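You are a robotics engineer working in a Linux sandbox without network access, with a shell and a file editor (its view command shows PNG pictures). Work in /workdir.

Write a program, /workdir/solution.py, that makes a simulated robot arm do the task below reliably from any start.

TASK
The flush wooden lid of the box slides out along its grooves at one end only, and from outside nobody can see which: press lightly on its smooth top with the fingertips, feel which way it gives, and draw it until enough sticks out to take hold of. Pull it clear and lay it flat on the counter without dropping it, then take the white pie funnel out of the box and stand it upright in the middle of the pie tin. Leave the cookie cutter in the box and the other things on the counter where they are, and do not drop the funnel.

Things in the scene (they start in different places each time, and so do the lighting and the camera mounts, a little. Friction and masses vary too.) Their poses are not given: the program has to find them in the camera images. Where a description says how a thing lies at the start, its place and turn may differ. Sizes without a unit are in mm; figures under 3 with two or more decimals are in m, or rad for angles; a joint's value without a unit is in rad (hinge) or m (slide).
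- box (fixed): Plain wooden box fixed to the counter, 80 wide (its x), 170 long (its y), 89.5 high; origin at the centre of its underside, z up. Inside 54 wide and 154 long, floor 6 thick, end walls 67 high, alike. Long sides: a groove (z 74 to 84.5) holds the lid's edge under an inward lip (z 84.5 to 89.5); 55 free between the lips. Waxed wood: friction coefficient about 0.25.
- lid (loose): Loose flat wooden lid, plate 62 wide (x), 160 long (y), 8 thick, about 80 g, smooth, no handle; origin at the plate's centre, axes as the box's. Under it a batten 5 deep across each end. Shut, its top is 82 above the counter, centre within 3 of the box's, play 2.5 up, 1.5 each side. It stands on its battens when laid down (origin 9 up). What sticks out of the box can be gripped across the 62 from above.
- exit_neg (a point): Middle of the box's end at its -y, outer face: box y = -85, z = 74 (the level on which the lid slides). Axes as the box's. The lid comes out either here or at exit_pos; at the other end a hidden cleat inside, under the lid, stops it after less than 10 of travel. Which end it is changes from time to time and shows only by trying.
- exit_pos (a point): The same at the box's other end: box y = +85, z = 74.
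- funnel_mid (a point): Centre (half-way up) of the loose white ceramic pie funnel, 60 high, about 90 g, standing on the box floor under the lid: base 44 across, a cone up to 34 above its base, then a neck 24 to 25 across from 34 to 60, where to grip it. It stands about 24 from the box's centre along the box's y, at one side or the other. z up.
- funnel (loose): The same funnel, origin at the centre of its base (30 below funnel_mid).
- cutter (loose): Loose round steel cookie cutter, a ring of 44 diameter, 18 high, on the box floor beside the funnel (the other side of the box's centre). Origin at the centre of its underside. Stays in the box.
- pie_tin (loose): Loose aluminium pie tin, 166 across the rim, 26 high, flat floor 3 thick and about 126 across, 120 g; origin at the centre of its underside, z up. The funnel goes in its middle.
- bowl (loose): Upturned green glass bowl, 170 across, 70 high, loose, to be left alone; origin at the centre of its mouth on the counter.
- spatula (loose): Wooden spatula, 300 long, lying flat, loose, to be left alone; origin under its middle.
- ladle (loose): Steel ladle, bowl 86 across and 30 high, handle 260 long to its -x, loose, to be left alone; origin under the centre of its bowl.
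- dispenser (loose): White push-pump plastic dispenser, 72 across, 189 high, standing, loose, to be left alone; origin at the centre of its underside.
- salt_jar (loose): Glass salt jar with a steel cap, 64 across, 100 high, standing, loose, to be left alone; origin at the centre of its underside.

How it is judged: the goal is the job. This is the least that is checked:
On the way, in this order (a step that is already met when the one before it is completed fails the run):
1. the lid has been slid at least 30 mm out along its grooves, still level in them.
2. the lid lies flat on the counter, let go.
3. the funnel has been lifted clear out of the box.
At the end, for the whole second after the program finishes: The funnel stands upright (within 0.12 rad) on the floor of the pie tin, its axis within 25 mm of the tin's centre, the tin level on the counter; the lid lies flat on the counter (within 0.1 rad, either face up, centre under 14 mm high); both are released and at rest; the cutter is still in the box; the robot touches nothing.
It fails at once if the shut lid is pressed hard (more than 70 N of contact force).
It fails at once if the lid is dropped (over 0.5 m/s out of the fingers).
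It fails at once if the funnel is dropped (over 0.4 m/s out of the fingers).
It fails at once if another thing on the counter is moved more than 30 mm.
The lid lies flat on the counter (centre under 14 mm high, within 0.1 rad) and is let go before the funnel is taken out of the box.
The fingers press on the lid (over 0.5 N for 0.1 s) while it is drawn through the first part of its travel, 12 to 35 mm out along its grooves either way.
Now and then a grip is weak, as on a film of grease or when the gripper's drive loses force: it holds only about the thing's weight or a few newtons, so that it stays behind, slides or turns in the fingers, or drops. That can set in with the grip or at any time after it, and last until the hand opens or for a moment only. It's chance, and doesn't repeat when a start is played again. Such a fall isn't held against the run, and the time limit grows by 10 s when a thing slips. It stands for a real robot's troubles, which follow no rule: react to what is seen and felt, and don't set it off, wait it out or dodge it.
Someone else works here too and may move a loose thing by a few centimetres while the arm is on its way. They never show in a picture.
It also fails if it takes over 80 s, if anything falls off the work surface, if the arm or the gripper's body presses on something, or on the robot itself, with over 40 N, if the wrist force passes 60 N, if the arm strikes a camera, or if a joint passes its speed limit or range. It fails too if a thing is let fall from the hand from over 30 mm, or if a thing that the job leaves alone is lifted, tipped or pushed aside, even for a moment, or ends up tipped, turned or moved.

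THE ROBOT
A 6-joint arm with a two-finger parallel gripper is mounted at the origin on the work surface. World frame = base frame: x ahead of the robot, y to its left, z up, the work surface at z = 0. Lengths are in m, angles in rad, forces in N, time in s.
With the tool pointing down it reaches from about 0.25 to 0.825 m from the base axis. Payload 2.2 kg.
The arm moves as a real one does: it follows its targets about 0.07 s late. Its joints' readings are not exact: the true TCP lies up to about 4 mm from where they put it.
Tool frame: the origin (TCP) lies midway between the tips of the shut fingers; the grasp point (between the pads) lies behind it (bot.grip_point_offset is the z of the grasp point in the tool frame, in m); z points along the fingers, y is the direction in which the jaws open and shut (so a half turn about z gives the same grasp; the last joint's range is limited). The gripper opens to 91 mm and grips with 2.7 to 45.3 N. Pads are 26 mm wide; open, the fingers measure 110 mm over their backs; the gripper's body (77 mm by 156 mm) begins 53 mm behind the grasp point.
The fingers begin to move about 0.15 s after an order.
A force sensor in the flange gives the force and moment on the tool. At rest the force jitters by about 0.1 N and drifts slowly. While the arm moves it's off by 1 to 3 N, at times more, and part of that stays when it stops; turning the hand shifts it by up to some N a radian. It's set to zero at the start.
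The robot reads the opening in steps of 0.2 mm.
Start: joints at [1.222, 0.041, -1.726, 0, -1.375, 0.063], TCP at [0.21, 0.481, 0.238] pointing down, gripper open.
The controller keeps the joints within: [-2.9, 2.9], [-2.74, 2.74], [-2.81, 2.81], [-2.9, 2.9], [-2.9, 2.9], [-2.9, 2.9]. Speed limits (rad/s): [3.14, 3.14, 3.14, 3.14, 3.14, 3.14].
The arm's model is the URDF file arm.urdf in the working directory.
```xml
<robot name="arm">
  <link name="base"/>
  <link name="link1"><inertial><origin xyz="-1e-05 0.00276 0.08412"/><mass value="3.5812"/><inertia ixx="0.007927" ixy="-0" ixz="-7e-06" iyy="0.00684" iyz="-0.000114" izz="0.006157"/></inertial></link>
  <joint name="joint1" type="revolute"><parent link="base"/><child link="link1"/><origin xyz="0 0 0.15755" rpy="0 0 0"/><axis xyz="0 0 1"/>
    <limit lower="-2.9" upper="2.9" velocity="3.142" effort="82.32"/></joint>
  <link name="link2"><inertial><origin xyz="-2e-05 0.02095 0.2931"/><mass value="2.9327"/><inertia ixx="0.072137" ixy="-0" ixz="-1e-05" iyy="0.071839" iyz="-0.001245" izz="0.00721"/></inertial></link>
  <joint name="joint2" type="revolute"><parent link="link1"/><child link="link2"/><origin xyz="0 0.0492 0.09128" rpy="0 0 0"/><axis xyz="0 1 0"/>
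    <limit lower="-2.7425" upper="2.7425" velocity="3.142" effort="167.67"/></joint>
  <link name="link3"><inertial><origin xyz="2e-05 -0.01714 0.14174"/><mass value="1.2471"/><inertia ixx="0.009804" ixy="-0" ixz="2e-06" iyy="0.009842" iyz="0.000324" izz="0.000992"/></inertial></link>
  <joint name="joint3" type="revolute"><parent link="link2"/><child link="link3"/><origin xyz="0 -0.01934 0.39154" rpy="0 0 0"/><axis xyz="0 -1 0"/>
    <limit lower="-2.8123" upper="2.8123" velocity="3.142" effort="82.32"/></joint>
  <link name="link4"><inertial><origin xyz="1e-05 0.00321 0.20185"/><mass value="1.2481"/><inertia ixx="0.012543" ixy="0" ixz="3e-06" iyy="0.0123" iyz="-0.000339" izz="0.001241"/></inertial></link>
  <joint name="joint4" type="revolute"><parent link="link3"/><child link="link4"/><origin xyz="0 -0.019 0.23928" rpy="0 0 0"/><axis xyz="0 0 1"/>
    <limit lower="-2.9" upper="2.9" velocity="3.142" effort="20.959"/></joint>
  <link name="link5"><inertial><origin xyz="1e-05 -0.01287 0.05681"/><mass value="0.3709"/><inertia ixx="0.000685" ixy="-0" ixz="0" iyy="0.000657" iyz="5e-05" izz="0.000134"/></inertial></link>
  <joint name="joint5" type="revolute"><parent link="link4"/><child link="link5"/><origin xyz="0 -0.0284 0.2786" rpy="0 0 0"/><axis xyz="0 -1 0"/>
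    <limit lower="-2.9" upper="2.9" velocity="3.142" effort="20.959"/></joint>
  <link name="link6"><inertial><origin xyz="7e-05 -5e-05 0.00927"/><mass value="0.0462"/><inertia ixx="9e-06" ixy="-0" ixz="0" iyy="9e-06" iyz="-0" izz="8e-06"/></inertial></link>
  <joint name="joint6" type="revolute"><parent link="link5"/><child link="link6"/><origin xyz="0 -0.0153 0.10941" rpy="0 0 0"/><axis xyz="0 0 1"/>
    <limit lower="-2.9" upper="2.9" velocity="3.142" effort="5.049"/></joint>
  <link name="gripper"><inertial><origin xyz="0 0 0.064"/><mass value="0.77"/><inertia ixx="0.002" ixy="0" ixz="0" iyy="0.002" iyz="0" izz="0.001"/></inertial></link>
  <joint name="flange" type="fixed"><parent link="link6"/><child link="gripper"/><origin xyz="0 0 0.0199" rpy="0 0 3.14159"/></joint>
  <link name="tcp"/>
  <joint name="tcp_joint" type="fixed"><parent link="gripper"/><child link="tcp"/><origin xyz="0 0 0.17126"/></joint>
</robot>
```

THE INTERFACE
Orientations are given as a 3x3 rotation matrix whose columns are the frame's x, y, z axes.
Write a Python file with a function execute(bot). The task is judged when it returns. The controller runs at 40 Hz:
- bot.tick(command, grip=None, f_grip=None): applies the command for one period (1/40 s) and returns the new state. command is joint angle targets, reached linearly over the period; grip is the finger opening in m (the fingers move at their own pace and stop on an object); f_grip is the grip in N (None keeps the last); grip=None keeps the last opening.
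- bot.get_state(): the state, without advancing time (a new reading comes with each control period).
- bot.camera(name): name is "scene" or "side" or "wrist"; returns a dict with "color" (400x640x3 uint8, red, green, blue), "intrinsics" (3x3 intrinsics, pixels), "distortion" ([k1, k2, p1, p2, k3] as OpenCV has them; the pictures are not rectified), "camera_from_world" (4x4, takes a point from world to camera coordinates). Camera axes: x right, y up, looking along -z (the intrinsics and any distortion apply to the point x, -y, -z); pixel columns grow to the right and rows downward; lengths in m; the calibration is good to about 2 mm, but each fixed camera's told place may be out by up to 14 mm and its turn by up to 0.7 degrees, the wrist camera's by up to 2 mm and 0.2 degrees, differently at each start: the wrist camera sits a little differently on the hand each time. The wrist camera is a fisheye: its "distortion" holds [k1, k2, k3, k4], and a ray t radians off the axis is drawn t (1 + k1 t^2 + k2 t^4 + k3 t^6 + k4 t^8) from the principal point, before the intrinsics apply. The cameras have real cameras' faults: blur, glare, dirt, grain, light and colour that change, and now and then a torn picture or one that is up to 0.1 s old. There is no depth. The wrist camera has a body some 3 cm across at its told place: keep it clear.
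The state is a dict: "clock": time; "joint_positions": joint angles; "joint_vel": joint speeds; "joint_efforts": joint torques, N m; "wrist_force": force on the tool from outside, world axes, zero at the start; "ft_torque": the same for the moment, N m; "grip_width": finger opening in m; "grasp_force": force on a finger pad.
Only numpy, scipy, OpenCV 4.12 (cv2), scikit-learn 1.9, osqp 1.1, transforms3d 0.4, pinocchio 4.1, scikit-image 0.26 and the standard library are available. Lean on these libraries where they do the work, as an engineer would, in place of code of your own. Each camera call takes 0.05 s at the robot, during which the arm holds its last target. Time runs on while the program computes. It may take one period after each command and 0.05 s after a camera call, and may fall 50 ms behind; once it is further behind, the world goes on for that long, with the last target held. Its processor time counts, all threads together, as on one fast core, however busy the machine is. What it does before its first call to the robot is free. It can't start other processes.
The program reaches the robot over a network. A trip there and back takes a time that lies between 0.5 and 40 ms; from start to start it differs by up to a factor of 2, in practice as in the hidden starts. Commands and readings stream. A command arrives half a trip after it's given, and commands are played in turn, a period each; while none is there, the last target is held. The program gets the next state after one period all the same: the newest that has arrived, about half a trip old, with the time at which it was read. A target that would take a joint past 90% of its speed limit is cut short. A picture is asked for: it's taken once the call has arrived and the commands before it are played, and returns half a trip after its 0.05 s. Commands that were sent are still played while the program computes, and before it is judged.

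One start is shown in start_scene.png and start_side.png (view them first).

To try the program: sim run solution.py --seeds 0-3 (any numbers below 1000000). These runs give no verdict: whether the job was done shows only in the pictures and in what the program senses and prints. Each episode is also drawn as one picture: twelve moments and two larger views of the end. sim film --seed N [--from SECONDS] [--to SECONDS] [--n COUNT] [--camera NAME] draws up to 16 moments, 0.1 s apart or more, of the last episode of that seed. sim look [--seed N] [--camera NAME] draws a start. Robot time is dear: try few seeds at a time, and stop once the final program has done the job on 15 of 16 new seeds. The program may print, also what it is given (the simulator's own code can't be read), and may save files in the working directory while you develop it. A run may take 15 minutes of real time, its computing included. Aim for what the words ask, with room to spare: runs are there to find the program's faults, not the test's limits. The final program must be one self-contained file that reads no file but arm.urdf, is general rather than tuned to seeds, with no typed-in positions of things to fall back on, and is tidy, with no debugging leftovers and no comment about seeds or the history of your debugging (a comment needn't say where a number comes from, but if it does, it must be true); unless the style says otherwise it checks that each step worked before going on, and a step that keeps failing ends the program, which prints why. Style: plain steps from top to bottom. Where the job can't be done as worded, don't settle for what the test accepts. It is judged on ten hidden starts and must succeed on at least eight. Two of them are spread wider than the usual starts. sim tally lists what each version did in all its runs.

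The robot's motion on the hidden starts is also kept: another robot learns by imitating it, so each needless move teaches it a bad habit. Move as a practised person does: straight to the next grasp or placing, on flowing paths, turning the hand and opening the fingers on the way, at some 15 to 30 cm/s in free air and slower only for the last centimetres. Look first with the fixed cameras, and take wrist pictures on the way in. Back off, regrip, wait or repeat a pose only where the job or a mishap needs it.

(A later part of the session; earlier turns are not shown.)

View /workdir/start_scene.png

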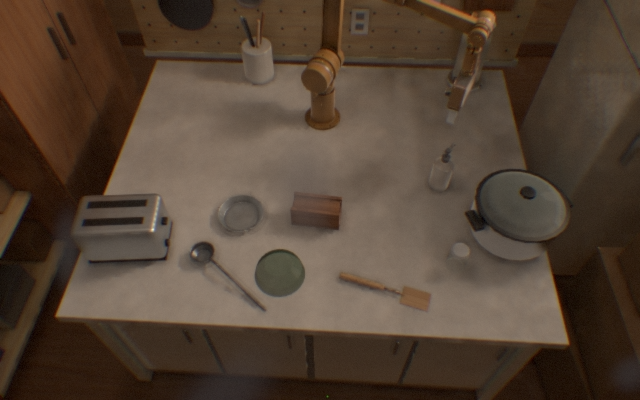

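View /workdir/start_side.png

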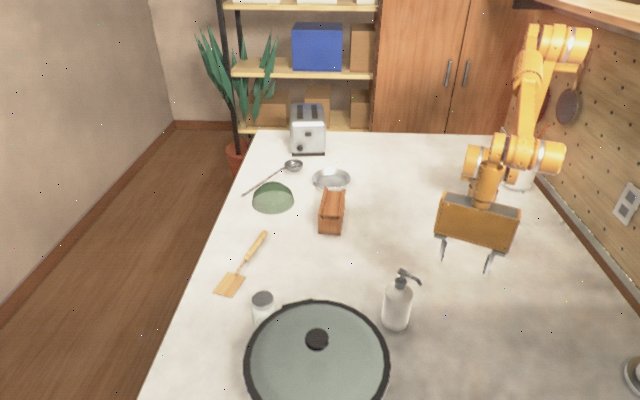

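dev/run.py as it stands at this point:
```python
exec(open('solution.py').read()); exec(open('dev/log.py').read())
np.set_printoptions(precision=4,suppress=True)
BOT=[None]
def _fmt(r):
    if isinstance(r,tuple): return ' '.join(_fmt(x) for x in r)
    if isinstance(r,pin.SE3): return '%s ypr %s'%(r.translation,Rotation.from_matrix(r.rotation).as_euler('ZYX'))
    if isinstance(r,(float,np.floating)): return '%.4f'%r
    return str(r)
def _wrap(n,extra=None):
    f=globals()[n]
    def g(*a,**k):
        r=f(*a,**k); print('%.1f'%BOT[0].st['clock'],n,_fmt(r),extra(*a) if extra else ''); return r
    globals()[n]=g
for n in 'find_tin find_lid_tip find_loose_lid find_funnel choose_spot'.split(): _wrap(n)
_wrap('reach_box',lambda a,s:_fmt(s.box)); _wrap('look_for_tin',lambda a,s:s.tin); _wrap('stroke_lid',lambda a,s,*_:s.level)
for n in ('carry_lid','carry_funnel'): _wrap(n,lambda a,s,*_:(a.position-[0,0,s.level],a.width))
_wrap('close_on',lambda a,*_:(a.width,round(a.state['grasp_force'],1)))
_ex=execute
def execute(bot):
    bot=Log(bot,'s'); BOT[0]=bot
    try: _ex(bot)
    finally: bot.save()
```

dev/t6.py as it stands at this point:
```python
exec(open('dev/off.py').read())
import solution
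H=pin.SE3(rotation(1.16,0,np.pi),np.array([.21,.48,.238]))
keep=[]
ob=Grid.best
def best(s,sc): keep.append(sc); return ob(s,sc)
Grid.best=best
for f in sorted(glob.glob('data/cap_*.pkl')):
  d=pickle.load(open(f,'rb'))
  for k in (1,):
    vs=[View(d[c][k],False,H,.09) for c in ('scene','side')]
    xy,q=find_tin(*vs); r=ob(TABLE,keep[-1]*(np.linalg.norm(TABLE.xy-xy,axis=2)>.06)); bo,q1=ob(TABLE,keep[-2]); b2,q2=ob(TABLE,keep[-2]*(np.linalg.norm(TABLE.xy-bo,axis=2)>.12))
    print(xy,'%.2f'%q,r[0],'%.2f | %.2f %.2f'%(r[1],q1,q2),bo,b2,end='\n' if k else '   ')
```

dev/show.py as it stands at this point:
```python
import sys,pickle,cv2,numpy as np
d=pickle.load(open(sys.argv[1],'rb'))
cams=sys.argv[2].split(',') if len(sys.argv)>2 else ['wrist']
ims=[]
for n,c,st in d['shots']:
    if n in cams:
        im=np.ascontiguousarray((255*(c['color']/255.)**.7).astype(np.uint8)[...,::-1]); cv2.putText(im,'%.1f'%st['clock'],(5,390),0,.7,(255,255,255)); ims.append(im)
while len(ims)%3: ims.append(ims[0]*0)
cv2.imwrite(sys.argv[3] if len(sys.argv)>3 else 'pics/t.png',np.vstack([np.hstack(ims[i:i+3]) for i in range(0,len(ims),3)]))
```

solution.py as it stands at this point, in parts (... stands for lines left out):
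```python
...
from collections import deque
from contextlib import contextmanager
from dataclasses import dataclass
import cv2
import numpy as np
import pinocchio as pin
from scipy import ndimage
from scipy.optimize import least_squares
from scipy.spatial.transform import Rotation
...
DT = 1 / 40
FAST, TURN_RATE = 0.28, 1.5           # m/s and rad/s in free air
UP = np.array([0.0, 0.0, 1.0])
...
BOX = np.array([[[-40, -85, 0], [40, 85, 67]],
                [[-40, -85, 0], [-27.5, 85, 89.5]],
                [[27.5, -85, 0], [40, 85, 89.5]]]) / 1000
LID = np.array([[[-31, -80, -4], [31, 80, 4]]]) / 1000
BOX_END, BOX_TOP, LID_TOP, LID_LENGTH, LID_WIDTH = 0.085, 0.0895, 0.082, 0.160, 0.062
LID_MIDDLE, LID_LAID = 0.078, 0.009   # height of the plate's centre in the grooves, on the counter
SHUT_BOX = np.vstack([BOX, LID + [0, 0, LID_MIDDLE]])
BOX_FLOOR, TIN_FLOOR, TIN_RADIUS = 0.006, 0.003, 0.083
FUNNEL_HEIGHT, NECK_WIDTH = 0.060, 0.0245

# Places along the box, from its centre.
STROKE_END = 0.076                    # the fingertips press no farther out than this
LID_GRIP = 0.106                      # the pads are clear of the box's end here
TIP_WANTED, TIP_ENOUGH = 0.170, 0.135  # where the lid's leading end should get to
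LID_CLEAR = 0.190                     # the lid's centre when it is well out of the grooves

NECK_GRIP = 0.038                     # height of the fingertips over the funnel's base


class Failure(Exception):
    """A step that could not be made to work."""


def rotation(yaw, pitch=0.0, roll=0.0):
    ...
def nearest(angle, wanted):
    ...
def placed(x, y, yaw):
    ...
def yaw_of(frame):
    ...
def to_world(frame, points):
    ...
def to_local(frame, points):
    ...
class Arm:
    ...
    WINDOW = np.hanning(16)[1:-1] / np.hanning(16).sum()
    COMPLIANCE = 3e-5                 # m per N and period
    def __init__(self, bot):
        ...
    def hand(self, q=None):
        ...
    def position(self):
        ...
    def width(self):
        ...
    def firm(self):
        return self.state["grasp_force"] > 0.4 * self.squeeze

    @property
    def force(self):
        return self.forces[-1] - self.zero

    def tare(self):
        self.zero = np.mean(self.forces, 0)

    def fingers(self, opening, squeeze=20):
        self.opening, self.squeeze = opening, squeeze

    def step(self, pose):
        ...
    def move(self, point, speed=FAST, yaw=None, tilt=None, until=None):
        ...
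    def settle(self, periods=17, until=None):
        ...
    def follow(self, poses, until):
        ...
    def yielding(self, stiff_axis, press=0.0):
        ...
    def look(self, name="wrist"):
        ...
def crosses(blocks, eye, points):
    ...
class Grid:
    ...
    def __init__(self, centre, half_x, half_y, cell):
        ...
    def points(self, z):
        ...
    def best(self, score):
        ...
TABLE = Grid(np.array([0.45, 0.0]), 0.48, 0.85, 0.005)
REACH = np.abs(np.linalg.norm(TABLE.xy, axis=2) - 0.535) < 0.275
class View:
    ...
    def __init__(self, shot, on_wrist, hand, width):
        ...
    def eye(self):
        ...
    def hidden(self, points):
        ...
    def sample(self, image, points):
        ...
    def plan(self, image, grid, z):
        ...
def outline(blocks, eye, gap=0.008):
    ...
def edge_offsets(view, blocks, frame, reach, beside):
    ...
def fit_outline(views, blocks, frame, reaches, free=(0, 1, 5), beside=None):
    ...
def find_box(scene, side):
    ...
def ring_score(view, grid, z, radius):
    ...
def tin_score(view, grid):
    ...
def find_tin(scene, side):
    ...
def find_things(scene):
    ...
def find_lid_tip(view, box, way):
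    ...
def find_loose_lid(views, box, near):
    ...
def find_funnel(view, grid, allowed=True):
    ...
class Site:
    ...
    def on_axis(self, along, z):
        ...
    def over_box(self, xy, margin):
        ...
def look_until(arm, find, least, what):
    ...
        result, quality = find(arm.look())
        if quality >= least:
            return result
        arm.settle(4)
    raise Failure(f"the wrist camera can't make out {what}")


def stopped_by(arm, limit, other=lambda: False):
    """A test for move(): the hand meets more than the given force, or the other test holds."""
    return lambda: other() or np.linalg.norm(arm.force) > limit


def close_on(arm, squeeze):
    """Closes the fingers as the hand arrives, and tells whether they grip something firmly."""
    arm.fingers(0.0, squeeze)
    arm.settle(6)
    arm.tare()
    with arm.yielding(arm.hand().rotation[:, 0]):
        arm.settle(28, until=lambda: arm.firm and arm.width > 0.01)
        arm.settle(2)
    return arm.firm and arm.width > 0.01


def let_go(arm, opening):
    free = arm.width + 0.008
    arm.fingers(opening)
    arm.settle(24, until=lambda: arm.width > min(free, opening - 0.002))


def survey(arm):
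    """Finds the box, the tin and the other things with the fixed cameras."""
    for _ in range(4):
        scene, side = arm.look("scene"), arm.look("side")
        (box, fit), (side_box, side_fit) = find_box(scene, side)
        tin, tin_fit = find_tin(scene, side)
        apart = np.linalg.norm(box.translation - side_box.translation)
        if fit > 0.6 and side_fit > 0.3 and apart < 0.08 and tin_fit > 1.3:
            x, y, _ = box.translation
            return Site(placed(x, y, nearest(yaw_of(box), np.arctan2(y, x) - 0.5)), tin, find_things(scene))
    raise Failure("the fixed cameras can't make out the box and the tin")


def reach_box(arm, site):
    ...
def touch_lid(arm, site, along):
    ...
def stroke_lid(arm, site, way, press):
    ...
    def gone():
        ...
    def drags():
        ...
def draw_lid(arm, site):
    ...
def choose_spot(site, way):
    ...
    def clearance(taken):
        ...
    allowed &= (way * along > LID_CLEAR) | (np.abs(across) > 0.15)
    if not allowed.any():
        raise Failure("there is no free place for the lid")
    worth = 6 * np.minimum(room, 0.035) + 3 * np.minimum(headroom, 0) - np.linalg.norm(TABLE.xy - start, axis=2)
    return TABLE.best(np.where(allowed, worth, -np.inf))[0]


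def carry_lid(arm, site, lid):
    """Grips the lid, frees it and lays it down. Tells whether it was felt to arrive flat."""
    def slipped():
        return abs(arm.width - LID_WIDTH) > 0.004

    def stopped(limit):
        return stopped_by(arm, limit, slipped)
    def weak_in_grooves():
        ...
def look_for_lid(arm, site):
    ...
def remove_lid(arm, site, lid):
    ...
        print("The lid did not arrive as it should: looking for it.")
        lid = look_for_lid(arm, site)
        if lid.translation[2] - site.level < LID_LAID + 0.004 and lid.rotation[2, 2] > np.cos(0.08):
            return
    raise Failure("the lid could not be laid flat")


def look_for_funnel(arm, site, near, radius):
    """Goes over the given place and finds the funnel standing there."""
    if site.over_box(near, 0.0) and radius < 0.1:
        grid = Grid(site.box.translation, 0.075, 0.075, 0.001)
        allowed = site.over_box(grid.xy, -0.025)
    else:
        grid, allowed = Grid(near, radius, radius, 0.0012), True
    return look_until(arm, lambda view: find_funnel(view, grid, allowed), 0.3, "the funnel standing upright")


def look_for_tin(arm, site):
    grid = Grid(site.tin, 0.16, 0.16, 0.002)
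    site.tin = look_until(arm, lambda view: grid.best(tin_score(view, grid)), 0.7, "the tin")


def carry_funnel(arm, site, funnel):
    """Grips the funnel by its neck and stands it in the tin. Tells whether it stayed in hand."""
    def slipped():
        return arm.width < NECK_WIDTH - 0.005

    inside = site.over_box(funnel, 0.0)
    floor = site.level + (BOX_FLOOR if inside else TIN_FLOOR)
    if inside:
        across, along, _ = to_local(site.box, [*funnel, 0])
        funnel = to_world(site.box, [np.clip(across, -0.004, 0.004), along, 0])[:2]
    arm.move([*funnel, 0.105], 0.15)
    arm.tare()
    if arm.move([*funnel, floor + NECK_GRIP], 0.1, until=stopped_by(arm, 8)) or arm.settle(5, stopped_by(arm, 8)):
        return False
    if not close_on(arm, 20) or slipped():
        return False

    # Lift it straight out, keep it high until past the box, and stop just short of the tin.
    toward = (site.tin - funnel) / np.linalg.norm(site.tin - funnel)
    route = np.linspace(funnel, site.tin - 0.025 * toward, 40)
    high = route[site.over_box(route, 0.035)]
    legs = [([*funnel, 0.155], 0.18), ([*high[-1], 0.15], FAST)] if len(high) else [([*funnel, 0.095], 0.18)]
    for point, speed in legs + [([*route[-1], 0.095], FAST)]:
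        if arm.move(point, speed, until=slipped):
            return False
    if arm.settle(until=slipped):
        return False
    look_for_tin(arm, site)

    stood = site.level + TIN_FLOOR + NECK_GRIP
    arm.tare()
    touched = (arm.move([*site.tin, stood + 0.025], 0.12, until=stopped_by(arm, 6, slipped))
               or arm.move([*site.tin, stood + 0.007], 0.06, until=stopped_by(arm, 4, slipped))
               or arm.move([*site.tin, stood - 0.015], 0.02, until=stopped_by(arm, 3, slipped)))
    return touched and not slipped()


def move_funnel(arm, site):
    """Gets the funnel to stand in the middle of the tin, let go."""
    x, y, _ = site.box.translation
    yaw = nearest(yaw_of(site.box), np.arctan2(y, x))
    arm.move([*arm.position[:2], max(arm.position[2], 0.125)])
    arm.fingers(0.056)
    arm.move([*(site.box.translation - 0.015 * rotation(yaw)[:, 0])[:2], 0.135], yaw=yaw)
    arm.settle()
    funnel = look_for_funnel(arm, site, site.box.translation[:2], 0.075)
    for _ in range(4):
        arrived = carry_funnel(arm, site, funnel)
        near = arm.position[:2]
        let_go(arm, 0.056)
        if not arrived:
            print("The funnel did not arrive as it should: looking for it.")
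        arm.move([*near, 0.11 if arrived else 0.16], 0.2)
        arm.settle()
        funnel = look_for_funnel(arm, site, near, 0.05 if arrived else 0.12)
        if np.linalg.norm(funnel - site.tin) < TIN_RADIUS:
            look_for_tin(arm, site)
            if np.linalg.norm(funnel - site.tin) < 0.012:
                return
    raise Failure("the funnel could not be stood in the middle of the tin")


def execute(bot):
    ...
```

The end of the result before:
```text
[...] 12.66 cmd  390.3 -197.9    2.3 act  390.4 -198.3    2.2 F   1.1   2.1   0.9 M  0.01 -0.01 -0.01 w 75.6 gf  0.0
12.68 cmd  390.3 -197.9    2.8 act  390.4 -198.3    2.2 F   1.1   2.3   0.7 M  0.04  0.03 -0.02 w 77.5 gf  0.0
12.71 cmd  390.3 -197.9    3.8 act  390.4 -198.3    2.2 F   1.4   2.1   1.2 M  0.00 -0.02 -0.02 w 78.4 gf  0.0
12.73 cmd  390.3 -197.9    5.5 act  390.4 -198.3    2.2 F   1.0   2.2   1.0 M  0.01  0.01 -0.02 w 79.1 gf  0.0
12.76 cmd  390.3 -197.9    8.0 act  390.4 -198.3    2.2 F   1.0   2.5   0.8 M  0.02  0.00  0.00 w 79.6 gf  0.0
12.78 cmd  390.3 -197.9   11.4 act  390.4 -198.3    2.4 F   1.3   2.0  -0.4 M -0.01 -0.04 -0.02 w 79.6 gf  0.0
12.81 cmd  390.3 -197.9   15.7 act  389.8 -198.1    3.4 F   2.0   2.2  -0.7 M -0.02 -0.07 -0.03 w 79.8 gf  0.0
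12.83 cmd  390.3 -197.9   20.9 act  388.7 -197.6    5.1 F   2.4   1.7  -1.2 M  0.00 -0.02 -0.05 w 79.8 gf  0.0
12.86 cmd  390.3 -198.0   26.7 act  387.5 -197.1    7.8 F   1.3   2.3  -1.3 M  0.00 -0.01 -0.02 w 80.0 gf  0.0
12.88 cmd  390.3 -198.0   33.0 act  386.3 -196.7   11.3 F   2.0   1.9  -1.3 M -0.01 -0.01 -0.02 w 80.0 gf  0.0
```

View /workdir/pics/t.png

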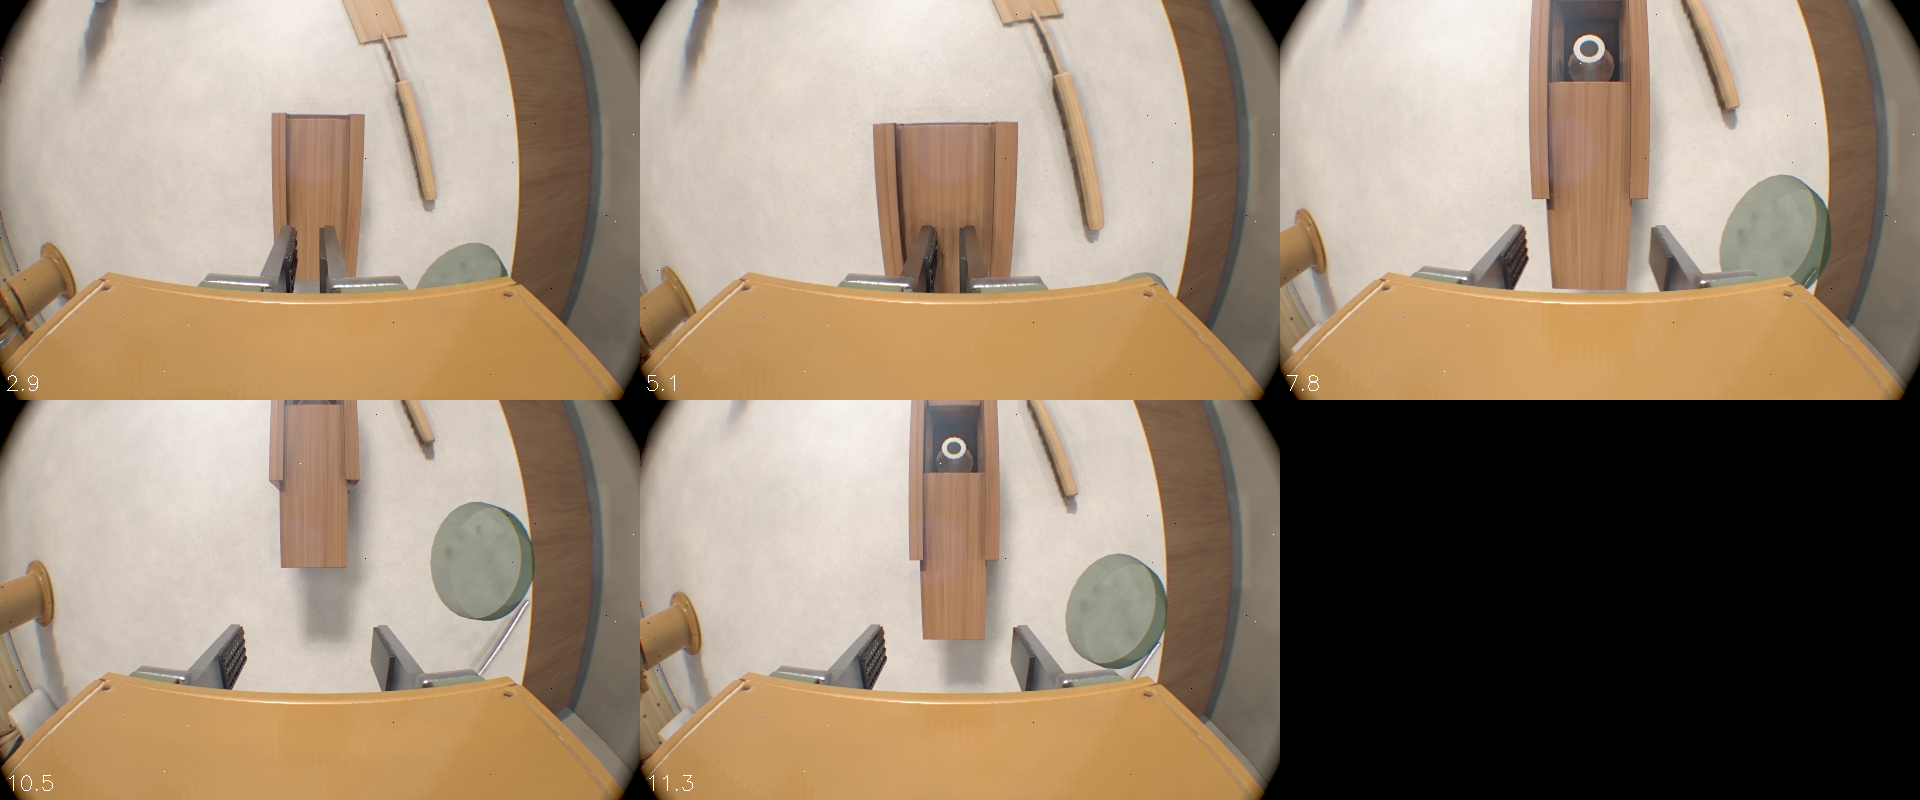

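```bash
cd /workdir; python - <<'E'
s=open('solution.py').read()
a=s.index("def let_go"); b=s.index("def survey")
s=s[:a]+'''def let_go(arm, opening):
    """Opens the fingers, easing off whatever they press on, until they are free of the thing."""
    free = min(arm.width + 0.008, opening - 0.002)
    arm.fingers(opening)
    with arm.yielding(np.zeros(3)):
        arm.settle(24, until=lambda: arm.width > free)


'''+s[b:]
a=s.index("def carry_lid"); b=s.index("def look_for_funnel")
s=s[:a]+'''def grip_lid(arm, site, lid, lead):
    """Grips the lid across its plate, `lead` from its centre along the box's y."""
    length = lid.rotation[:, 1] * np.sign(lid.rotation[:, 1] @ site.box.rotation[:, 1])
    point = lid.translation + lead * length - LID_DEPTH * lid.rotation[:, 2]
    point[2] = max(point[2], site.level + 0.003)
    yaw = nearest(np.arctan2(length[1], length[0]), yaw_of(site.box) + 1.1)
    tilt = -np.arcsin(length[2]) * np.sign(length @ rotation(yaw)[:, 0])
    if np.linalg.norm(arm.position - point) > 0.05:
        arm.move(point + [0, 0, 0.06], 0.2, yaw, tilt)
        arm.settle(8)
    arm.tare()
    if arm.move(point, 0.1, yaw, tilt, stopped_by(arm, 7)) or arm.settle(7, stopped_by(arm, 7)):
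        return False
    return close_on(arm, LID_SQUEEZE) and arm.holds(LID_WIDTH)


def pull_lid(arm, site, along):
    """Pulls the lid along its grooves, gripping afresh if the grip fades while they still bear it."""
    def fading():
        return not arm.firm and abs(along - to_local(site.box, arm.position)[1]) > 0.05

    for _ in range(3):
        with arm.yielding(site.box.rotation[:, 1]):
            if not arm.move(site.on_axis(along, LID_MIDDLE - LID_DEPTH + 0.001), 0.12, yaw_of(site.box) + np.pi / 2,
                            0.0, lambda: fading() or not arm.holds(LID_WIDTH)):
                return True
        if not arm.holds(LID_WIDTH):
            return False
        print("The grip on the lid faded: gripping it afresh.")
        let_go(arm, LID_WIDTH + 0.008)
        if not close_on(arm, LID_SQUEEZE):
            return False
        along += np.sign(along) * 0.01
    return False


def lay_lid(arm, site, spot):
    """Lowers the lid onto the counter and tells whether it was felt to arrive flat."""
    laid = site.level + LID_LAID - LID_DEPTH
    if not (arm.move([*spot, laid + 0.007], 0.1, until=stopped_by(arm, 7, LID_WIDTH))
            or arm.settle(5, stopped_by(arm, 7, LID_WIDTH))):
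        arm.tare()
        touch = stopped_by(arm, 3, LID_WIDTH)
        if not arm.move([*spot, site.level + 0.0005], 0.02, until=touch):
            arm.settle(14, touch)
    if not arm.holds(LID_WIDTH) or arm.position[2] < laid + 0.005:
        return arm.holds(LID_WIDTH)
    print("The lid touched down early: loosening the grip to let it swing level.")
    arm.fingers(0.0, 8)
    if not arm.move([*spot, laid], 0.04, until=stopped_by(arm, 12, LID_WIDTH)):
        arm.settle(until=stopped_by(arm, 12, LID_WIDTH))
    return False


def carry_lid(arm, site, lid):
    """Grips the lid, takes it clear of the box and lays it down. Tells whether all went well."""
    across_axis, axis, _ = site.box.rotation.T
    across, along, height = to_local(site.box, lid.translation)
    way = np.sign(along)
    in_box = abs(across) < 0.015 and abs(along) < LID_CLEAR and height > 0.03
    lead = way * max(LID_GRIP - abs(along), 0) if in_box else 0.0
    spot = choose_spot(site, way) + lead * axis[:2]
    if not grip_lid(arm, site, lid, lead):
        return False

    if not in_box:
        arm.move([*arm.position[:2], 0.11], 0.15, tilt=0.0, until=lambda: not arm.holds(LID_WIDTH))
        arm.move([*spot, 0.11], yaw=yaw_of(site.box) + np.pi / 2, until=lambda: not arm.holds(LID_WIDTH))
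        return arm.holds(LID_WIDTH) and lay_lid(arm, site, spot)

    for farther in (0.0, 0.05):
        out = way * (LID_CLEAR + farther) + lead
        if not pull_lid(arm, site, out):
            return False
        aside, ahead, _ = to_local(site.box, [*spot, 0])
        legs = [[*spot, 0.045]]
        if way * (ahead - out) < -0.005:          # round the box's corner first
            legs.insert(0, site.on_axis(out, LID_MIDDLE - LID_DEPTH) + np.clip(aside, -0.1, 0.1) * across_axis)
        if not any(arm.move(leg, 0.2, until=stopped_by(arm, 9, LID_WIDTH)) for leg in legs):
            break
        if not arm.holds(LID_WIDTH):
            return False
        print("The lid is caught: pulling it farther.")
        spot = spot + way * 0.05 * axis[:2] * (abs(aside) < 0.1)
    return lay_lid(arm, site, spot)


def look_for_lid(arm, site):
    """Backs off after a mishap and finds the lid from two places above it."""
    near = arm.position
    arm.move(near - 0.04 * arm.hand().rotation[:, 2], 0.15)
    views = []
    for offset in ([0.03, -0.07, 0], [-0.05, -0.03, 0]):
        arm.move([*(near + site.box.rotation @ offset)[:2], 0.17], yaw=yaw_of(site.box) + np.pi / 2, tilt=0.0)
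        arm.settle(20)
        views.append(arm.look())
    lid, quality = find_loose_lid(views, site.box, near)
    if quality < 0.6:
        raise Failure("the lid is lost from sight")
    return lid


def remove_lid(arm, site, lid):
    """Gets the lid to lie flat on the counter, let go."""
    for _ in range(4):
        arrived = carry_lid(arm, site, lid)
        let_go(arm, 0.08)
        if arrived:
            return
        print("The lid did not arrive as it should: looking for it.")
        lid = look_for_lid(arm, site)
        if lid.translation[2] - site.level < LID_LAID + 0.004 and lid.rotation[2, 2] > np.cos(0.08):
            return
    raise Failure("the lid could not be laid flat")


'''+s[b:]
s=s.replace('''def stopped_by(arm, limit, other=lambda: False):
    """A test for move(): the hand meets more than the given force, or the other test holds."""
    return lambda: other() or np.linalg.norm(arm.force) > limit
''','''def stopped_by(arm, limit, width=None):
    """A test for move(): the hand meets more than the given force, or loses a thing of that width."""
    return lambda: np.linalg.norm(arm.force) > limit or (width is not None and not arm.holds(width))
''')
s=s.replace('''    def tare(self):''','''    def holds(self, width):
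        return self.width > width - 0.005

    def tare(self):''')
s=s.replace('''NECK_GRIP = 0.038                     # height of the fingertips over the funnel's base
''','''LID_DEPTH = 0.005                     # the fingertips grip this far below the plate's centre
NECK_GRIP = 0.038                     # and this far above the funnel's base
LID_SQUEEZE, NECK_SQUEEZE = 30, 20    # N
''')
a=s.index("def carry_funnel"); b=s.index("def move_funnel")
s=s[:a]+'''def stand_funnel(arm, xy, floor):
    """Lowers the funnel until it is felt to stand, allowing for its having slid in the fingers."""
    arm.tare()
    legs = ((0.025, 0.12, 6), (0.007, 0.06, 4), (-0.015, 0.02, 3))
    touched = any(arm.move([*xy, floor + NECK_GRIP + above], speed, until=stopped_by(arm, limit, NECK_WIDTH))
                  for above, speed, limit in legs if floor + NECK_GRIP + above < arm.pose[2])
    return touched and arm.holds(NECK_WIDTH)


def carry_funnel(arm, site, funnel):
    """Grips the funnel by its neck and stands it in the tin. Tells whether all went well."""
    def lost():
        return not arm.holds(NECK_WIDTH)

    inside = site.over_box(funnel, 0.0)
    floor = site.level + (BOX_FLOOR if inside else TIN_FLOOR)
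    if inside:
        across, along, _ = to_local(site.box, [*funnel, 0])
        funnel = to_world(site.box, [np.clip(across, -0.004, 0.004), along, 0])[:2]
    arm.move([*funnel, 0.105], 0.15)
    arm.tare()
    if arm.move([*funnel, floor + NECK_GRIP], 0.1, until=stopped_by(arm, 8)) or arm.settle(5, stopped_by(arm, 8)):
        return False
    if not close_on(arm, NECK_SQUEEZE) or lost():
        return False

    # Lift it straight up, keep it high until past the box, and stop just short of the tin's centre.
    toward = site.tin - funnel
    route = np.linspace(funnel, site.tin - toward * min(1, 0.025 / np.linalg.norm(toward)), 40)
    high = route[site.over_box(route, 0.035)]
    if arm.move([*funnel, 0.155 if len(high) else 0.095], 0.18, until=lambda: lost() or not arm.firm):
        if not lost():
            print("The grip on the funnel faded: putting it back down.")
            stand_funnel(arm, funnel, floor)
        return False
    legs = [[*xy, 0.15] for xy in high[-1:]] + [[*route[-1], 0.095]]
    if any(arm.move(leg, until=lost) for leg in legs) or arm.settle(until=lost):
        return False
    look_for_tin(arm, site)
    return stand_funnel(arm, site.tin, site.level + TIN_FLOOR)


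'''+s[b:]
open('solution.py','w').write(s)
E
sim run dev/run.py --seeds 7-14 | grep -v "find_tin\|choose_spot\|close_on True\|drawn"
```

```text
seed 7: ran (19.82 s, 0.15 s of it while the program computed)
  peaks (forces smoothed over 0.04 s; joint_speed as a share of its limit): {'wrist_N': 17.69, 'joint_speed': 0.37}
  printed:
    2.8 reach_box None [0.5051 0.0103 0.    ] ypr [-0.1437  0.      0.    ]
    6.1 stroke_lid 1 0.0850 -0.0011698420971884699
    7.0 find_lid_tip 0.1660 True 
    10.2 carry_lid True (array([0.543 , 0.2455, 0.0043]), 0.061712)
    12.4 find_funnel [ 0.5031 -0.0107] 1.3607 
    15.9 look_for_tin None [ 0.4608 -0.233 ]
    17.3 carry_funnel True (array([ 0.4608, -0.2336,  0.0403]), 0.023896)
    18.4 find_funnel [ 0.462  -0.2336] 1.5051 
    18.4 look_for_tin None [ 0.4608 -0.233 ]
    Done: the lid lies on the counter and the funnel stands in the tin.
    log data/s_221492818.pkl
seed 8: ran (20.87 s, 0.12 s of it while the program computed)
  peaks (forces smoothed over 0.04 s; joint_speed as a share of its limit): {'wrist_N': 17.63, 'joint_speed': 0.35}; upsets: ['pie_tin was moved 16 mm at 16.4 s']
  printed:
    2.9 reach_box None [0.5802 0.0387 0.    ] ypr [0.1451 0.     0.    ]
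    6.2 stroke_lid 1 0.0885 -0.001175134589296814
    7.2 find_lid_tip 0.1700 True 
    10.6 carry_lid True (array([0.4626, 0.2618, 0.0062]), 0.061712)
    12.8 find_funnel [0.5772 0.0657] 1.0584 
    17.1 look_for_tin None [ 0.3985 -0.3197]
    18.4 carry_funnel True (array([ 0.3987, -0.3196,  0.0406]), 0.023896)
    19.4 find_funnel [ 0.3987 -0.3184] 1.3197 
    19.4 look_for_tin None [ 0.4005 -0.3197]
    Done: the lid lies on the counter and the funnel stands in the tin.
    log data/s_221493251.pkl
seed 9: ran (21.27 s, 0.16 s of it while the program computed)
  peaks (forces smoothed over 0.04 s; joint_speed as a share of its limit): {'wrist_N': 17.64, 'joint_speed': 0.36}; upsets: ['pie_tin was moved 22 mm at 16.6 s']
  printed:
    2.7 reach_box None [0.6048 0.1249 0.    ] ypr [0.1326 0.     0.    ]
    6.0 stroke_lid 1 0.0843 -0.0011807354013784327
    6.9 find_lid_tip 0.1640 True 
    11.0 carry_lid True (array([0.3919, 0.2974, 0.004 ]), 0.061712)
    13.2 find_funnel [0.6068 0.1009] 1.1859 
    17.2 look_for_tin None [ 0.4558 -0.2715]
    18.8 carry_funnel True (array([ 0.4558, -0.272 ,  0.0406]), 0.023896)
    19.8 find_funnel [ 0.4558 -0.272 ] 0.9757 
    19.8 look_for_tin None [ 0.4558 -0.2715]
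    Done: the lid lies on the counter and the funnel stands in the tin.
    log data/s_221494908.pkl
seed 10: ran (21.25 s, 0.16 s of it while the program computed)
  peaks (forces smoothed over 0.04 s; joint_speed as a share of its limit): {'wrist_N': 18.36, 'joint_speed': 0.39}
  printed:
    3.1 reach_box None [0.6741 0.0217 0.    ] ypr [-0.1707  0.      0.    ]
    6.4 stroke_lid 1 0.0842 -0.0012329953685352307
    7.4 find_lid_tip 0.1660 True 
    10.6 carry_lid True (array([0.6733, 0.256 , 0.0052]), 0.061712)
    12.8 find_funnel [0.6811 0.0497] 1.0464 
    17.3 look_for_tin None [ 0.4573 -0.4182]
    18.8 carry_funnel True (array([ 0.4576, -0.419 ,  0.0405]), 0.023896)
    19.8 find_funnel [ 0.4588 -0.4178] 1.2239 
    19.8 look_for_tin None [ 0.4573 -0.4182]
    Done: the lid lies on the counter and the funnel stands in the tin.
    log data/s_221496603.pkl
seed 11: ran (20.63 s, 0.12 s of it while the program computed)
  peaks (forces smoothed over 0.04 s; joint_speed as a share of its limit): {'wrist_N': 16.56, 'joint_speed': 0.36}
  printed:
    2.7 reach_box None [0.4732 0.0216 0.    ] ypr [-0.2408  0.      0.    ]
    6.0 stroke_lid 1 0.0878 -0.0011873425734503645
    6.9 find_lid_tip 0.1700 True 
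    10.2 carry_lid True (array([0.4688, 0.2614, 0.005 ]), 0.061712)
    12.4 find_funnel [0.4672 0.0006] 0.8618 
    16.8 look_for_tin None [ 0.4132 -0.4651]
    18.1 carry_funnel True (array([ 0.4131, -0.466 ,  0.0403]), 0.023896)
    19.2 find_funnel [ 0.4143 -0.466 ] 1.0842 
    19.2 look_for_tin None [ 0.4152 -0.4671]
    Done: the lid lies on the counter and the funnel stands in the tin.
    log data/s_221519844.pkl
seed 12: ran (21.5 s, 0.11 s of it while the program computed)
  peaks (forces smoothed over 0.04 s; joint_speed as a share of its limit): {'wrist_N': 19.12, 'joint_speed': 0.36}
  printed:
    2.4 reach_box None [0.5193 0.1715 0.    ] ypr [-0.1636  0.      0.    ]
    5.7 stroke_lid 1 0.0873 -0.0011848359435864125
    6.6 find_lid_tip 0.1680 True 
    10.9 carry_lid True (array([0.3176, 0.3084, 0.0056]), 0.061712)
    13.2 find_funnel [0.5143 0.1475] 1.6562 
    17.6 look_for_tin None [ 0.568  -0.3429]
    19.0 carry_funnel True (array([ 0.5684, -0.3438,  0.0403]), 0.023896)
    20.1 find_funnel [ 0.5696 -0.3438] 2.1286 
    20.1 look_for_tin None [ 0.57   -0.3429]
    Done: the lid lies on the counter and the funnel stands in the tin.
    log data/s_221521143.pkl
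seed 13: ran (21.99 s, 0.12 s of it while the program computed)
  peaks (forces smoothed over 0.04 s; joint_speed as a share of its limit): {'wrist_N': 21.18, 'joint_speed': 0.62}; upsets: ['pie_tin was moved 32 mm at 9.6 s']
  printed:
    2.6 reach_box None [0.5702 0.1291 0.    ] ypr [-0.1236  0.      0.    ]
    4.8 find_lid_tip 0.0860 True 
    6.5 stroke_lid -1 0.0794 -0.0011851715683874747
    7.5 find_lid_tip 0.1560 False 
    11.1 carry_lid True (array([ 0.4715, -0.1672,  0.004 ]), 0.061712)
    13.4 find_funnel [0.5742 0.1531] 1.2849 
    17.8 look_for_tin None [ 0.5482 -0.3713]
    19.4 carry_funnel True (array([ 0.5484, -0.3722,  0.0405]), 0.023896)
    20.6 find_funnel [ 0.5484 -0.3734] 1.1883 
    20.6 look_for_tin None [ 0.5482 -0.3713]
    Done: the lid lies on the counter and the funnel stands in the tin.
    log data/s_221522921.pkl
seed 14: ran (21.87 s, 0.12 s of it while the program computed)
  peaks (forces smoothed over 0.04 s; joint_speed as a share of its limit): {'wrist_N': 17.8, 'joint_speed': 0.6}
  printed:
    2.7 reach_box None [0.6287 0.1276 0.    ] ypr [0.1743 0.     0.    ]
    5.0 find_lid_tip 0.0860 True 
    6.8 stroke_lid -1 0.0819 -0.0011893610615523603
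    7.7 find_lid_tip 0.1560 False 
    11.9 carry_lid True (array([ 0.4545, -0.0736,  0.0047]), 0.061712)
    14.1 find_funnel [0.6347 0.1046] 1.3280 
    18.0 look_for_tin None [ 0.5822 -0.2305]
    19.4 carry_funnel True (array([ 0.5822, -0.2309,  0.0405]), 0.023896)
    20.4 find_funnel [ 0.5834 -0.2309] 1.4017 
    20.4 look_for_tin None [ 0.5822 -0.2305]
    Done: the lid lies on the counter and the funnel stands in the tin.
    log data/s_221524889.pkl
8 run
```

View /workdir/pics/film_47_12.png

```bash
cd /workdir; ls pics | grep _12; cat > dev/prof.py <<'E'
exec(open('dev/off.py').read())
ims=[]
for f in sys.argv[1:]:
    d=pickle.load(open(f,'rb')); T=np.array([s['clock'] for *_,s in d['ticks']]); P=np.array([fk(s['joint_positions']).translation for *_,s in d['ticks']])
    F=np.array([np.linalg.norm(s['wrist_force']) for *_,s in d['ticks']]); W=np.array([s['grip_width'] for *_,s in d['ticks']])
    k=np.r_[True,np.diff(T)>1e-6]; T,P,F,W=T[k],P[k],F[k],W[k]
    v=np.linalg.norm(np.gradient(P,T,axis=0),axis=1); im=np.full((300,1700,3),255,np.uint8); sx=1700/T[-1]
    for t in range(int(T[-1])+1): cv2.line(im,(int(t*sx),0),(int(t*sx),300),(220,220,220)); cv2.putText(im,str(t),(int(t*sx),12),0,.4,(0,0,0))
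    for y,c in ((v*800,(0,0,0)),(P[:,2]*1000,(255,0,0)),(F*8,(0,0,255)),(W*1000,(0,160,0))): cv2.polylines(im,[np.c_[T*sx,295-y].astype(np.int32)],False,c,1,cv2.LINE_AA)
    ims.append(im)
cv2.imwrite('pics/t.png',np.vstack(ims))
E
python dev/prof.py data/s_221521143.pkl data/s_221524889.pkl data/s_221492818.pkl
cat > dev/spots.py <<'E'
exec(open('dev/off.py').read())
ims=[]
for f in sorted(glob.glob('data/s_*.pkl'))[-12:]:
    vs=views(f); (b,_),_=find_box(vs[0],vs[1]); b=placed(*b.translation[:2],nearest(yaw_of(b),-.4))
    site=Site(b,find_tin(vs[0],vs[1])[0],find_things(vs[0])); p=vs[0].plan(vs[0].rgb,TABLE,0).copy(); p[site.things,0]=220; p=cv2.resize(p,None,fx=2,fy=2)
    for w in (1,-1):
        s=choose_spot(site,w); c=to_world(placed(*s,yaw_of(b)),[[-.031,-.08,0],[.031,-.08,0],[.031,.08,0],[-.031,.08,0]])[:,:2]
        cv2.polylines(p,[((c-TABLE.xy[0,0])/.0025)[:,::-1].astype(np.int32)],True,(0,0,255),2)
    ims.append(p[40:,60:620])
cv2.imwrite('pics/t1.png',np.vstack([np.hstack(ims[i:i+3]) for i in range(0,12,3)])[...,::-1])
E
python dev/spots.py
```

View /workdir/pics/t.png

View /workdir/pics/t1.png

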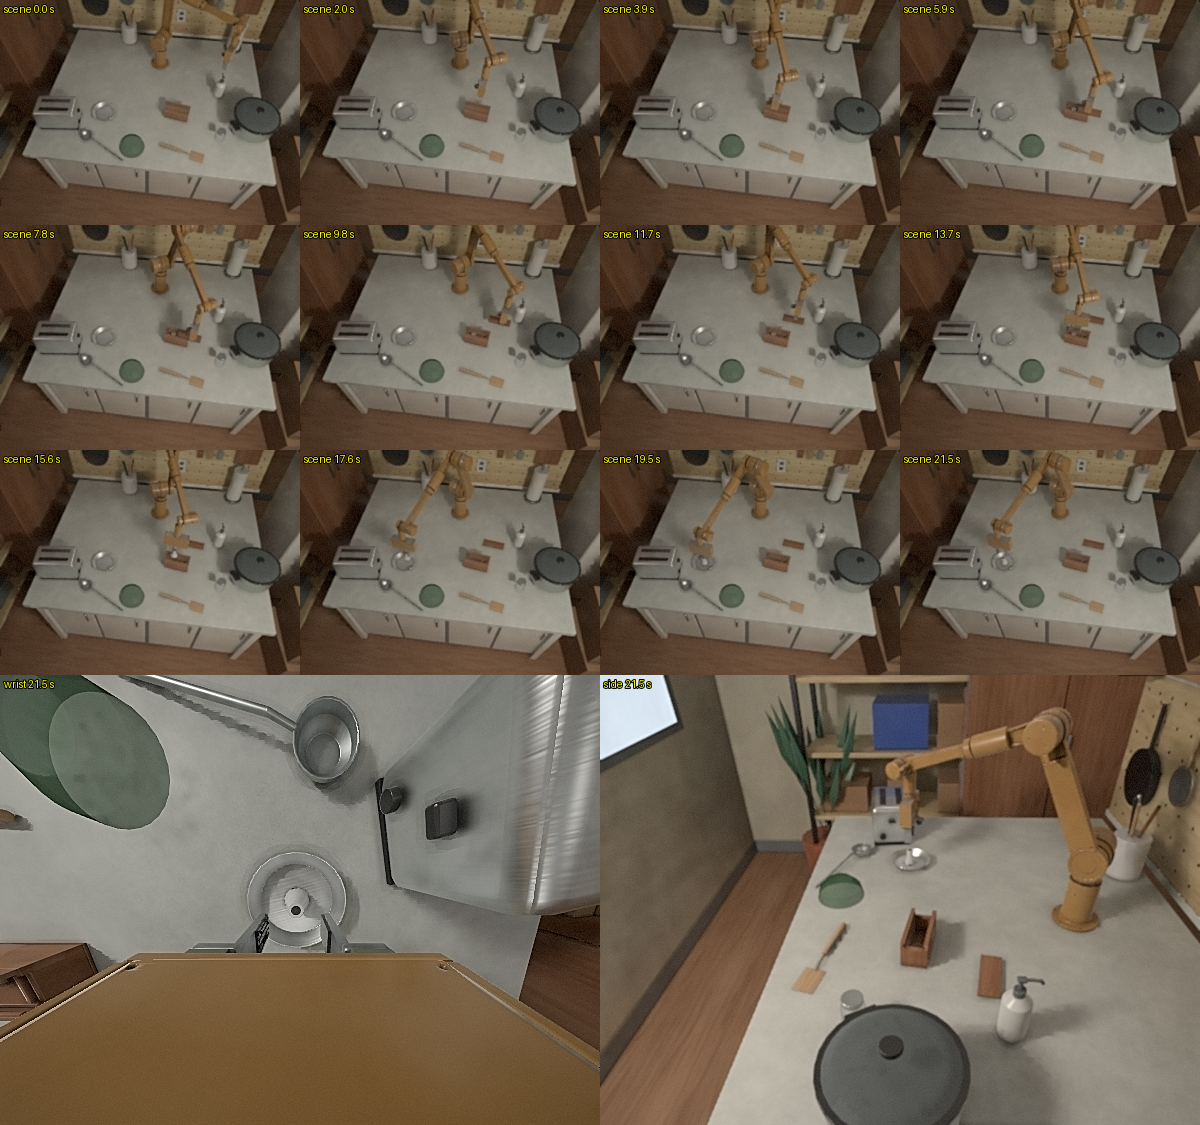

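```text
film_47_12.png
```

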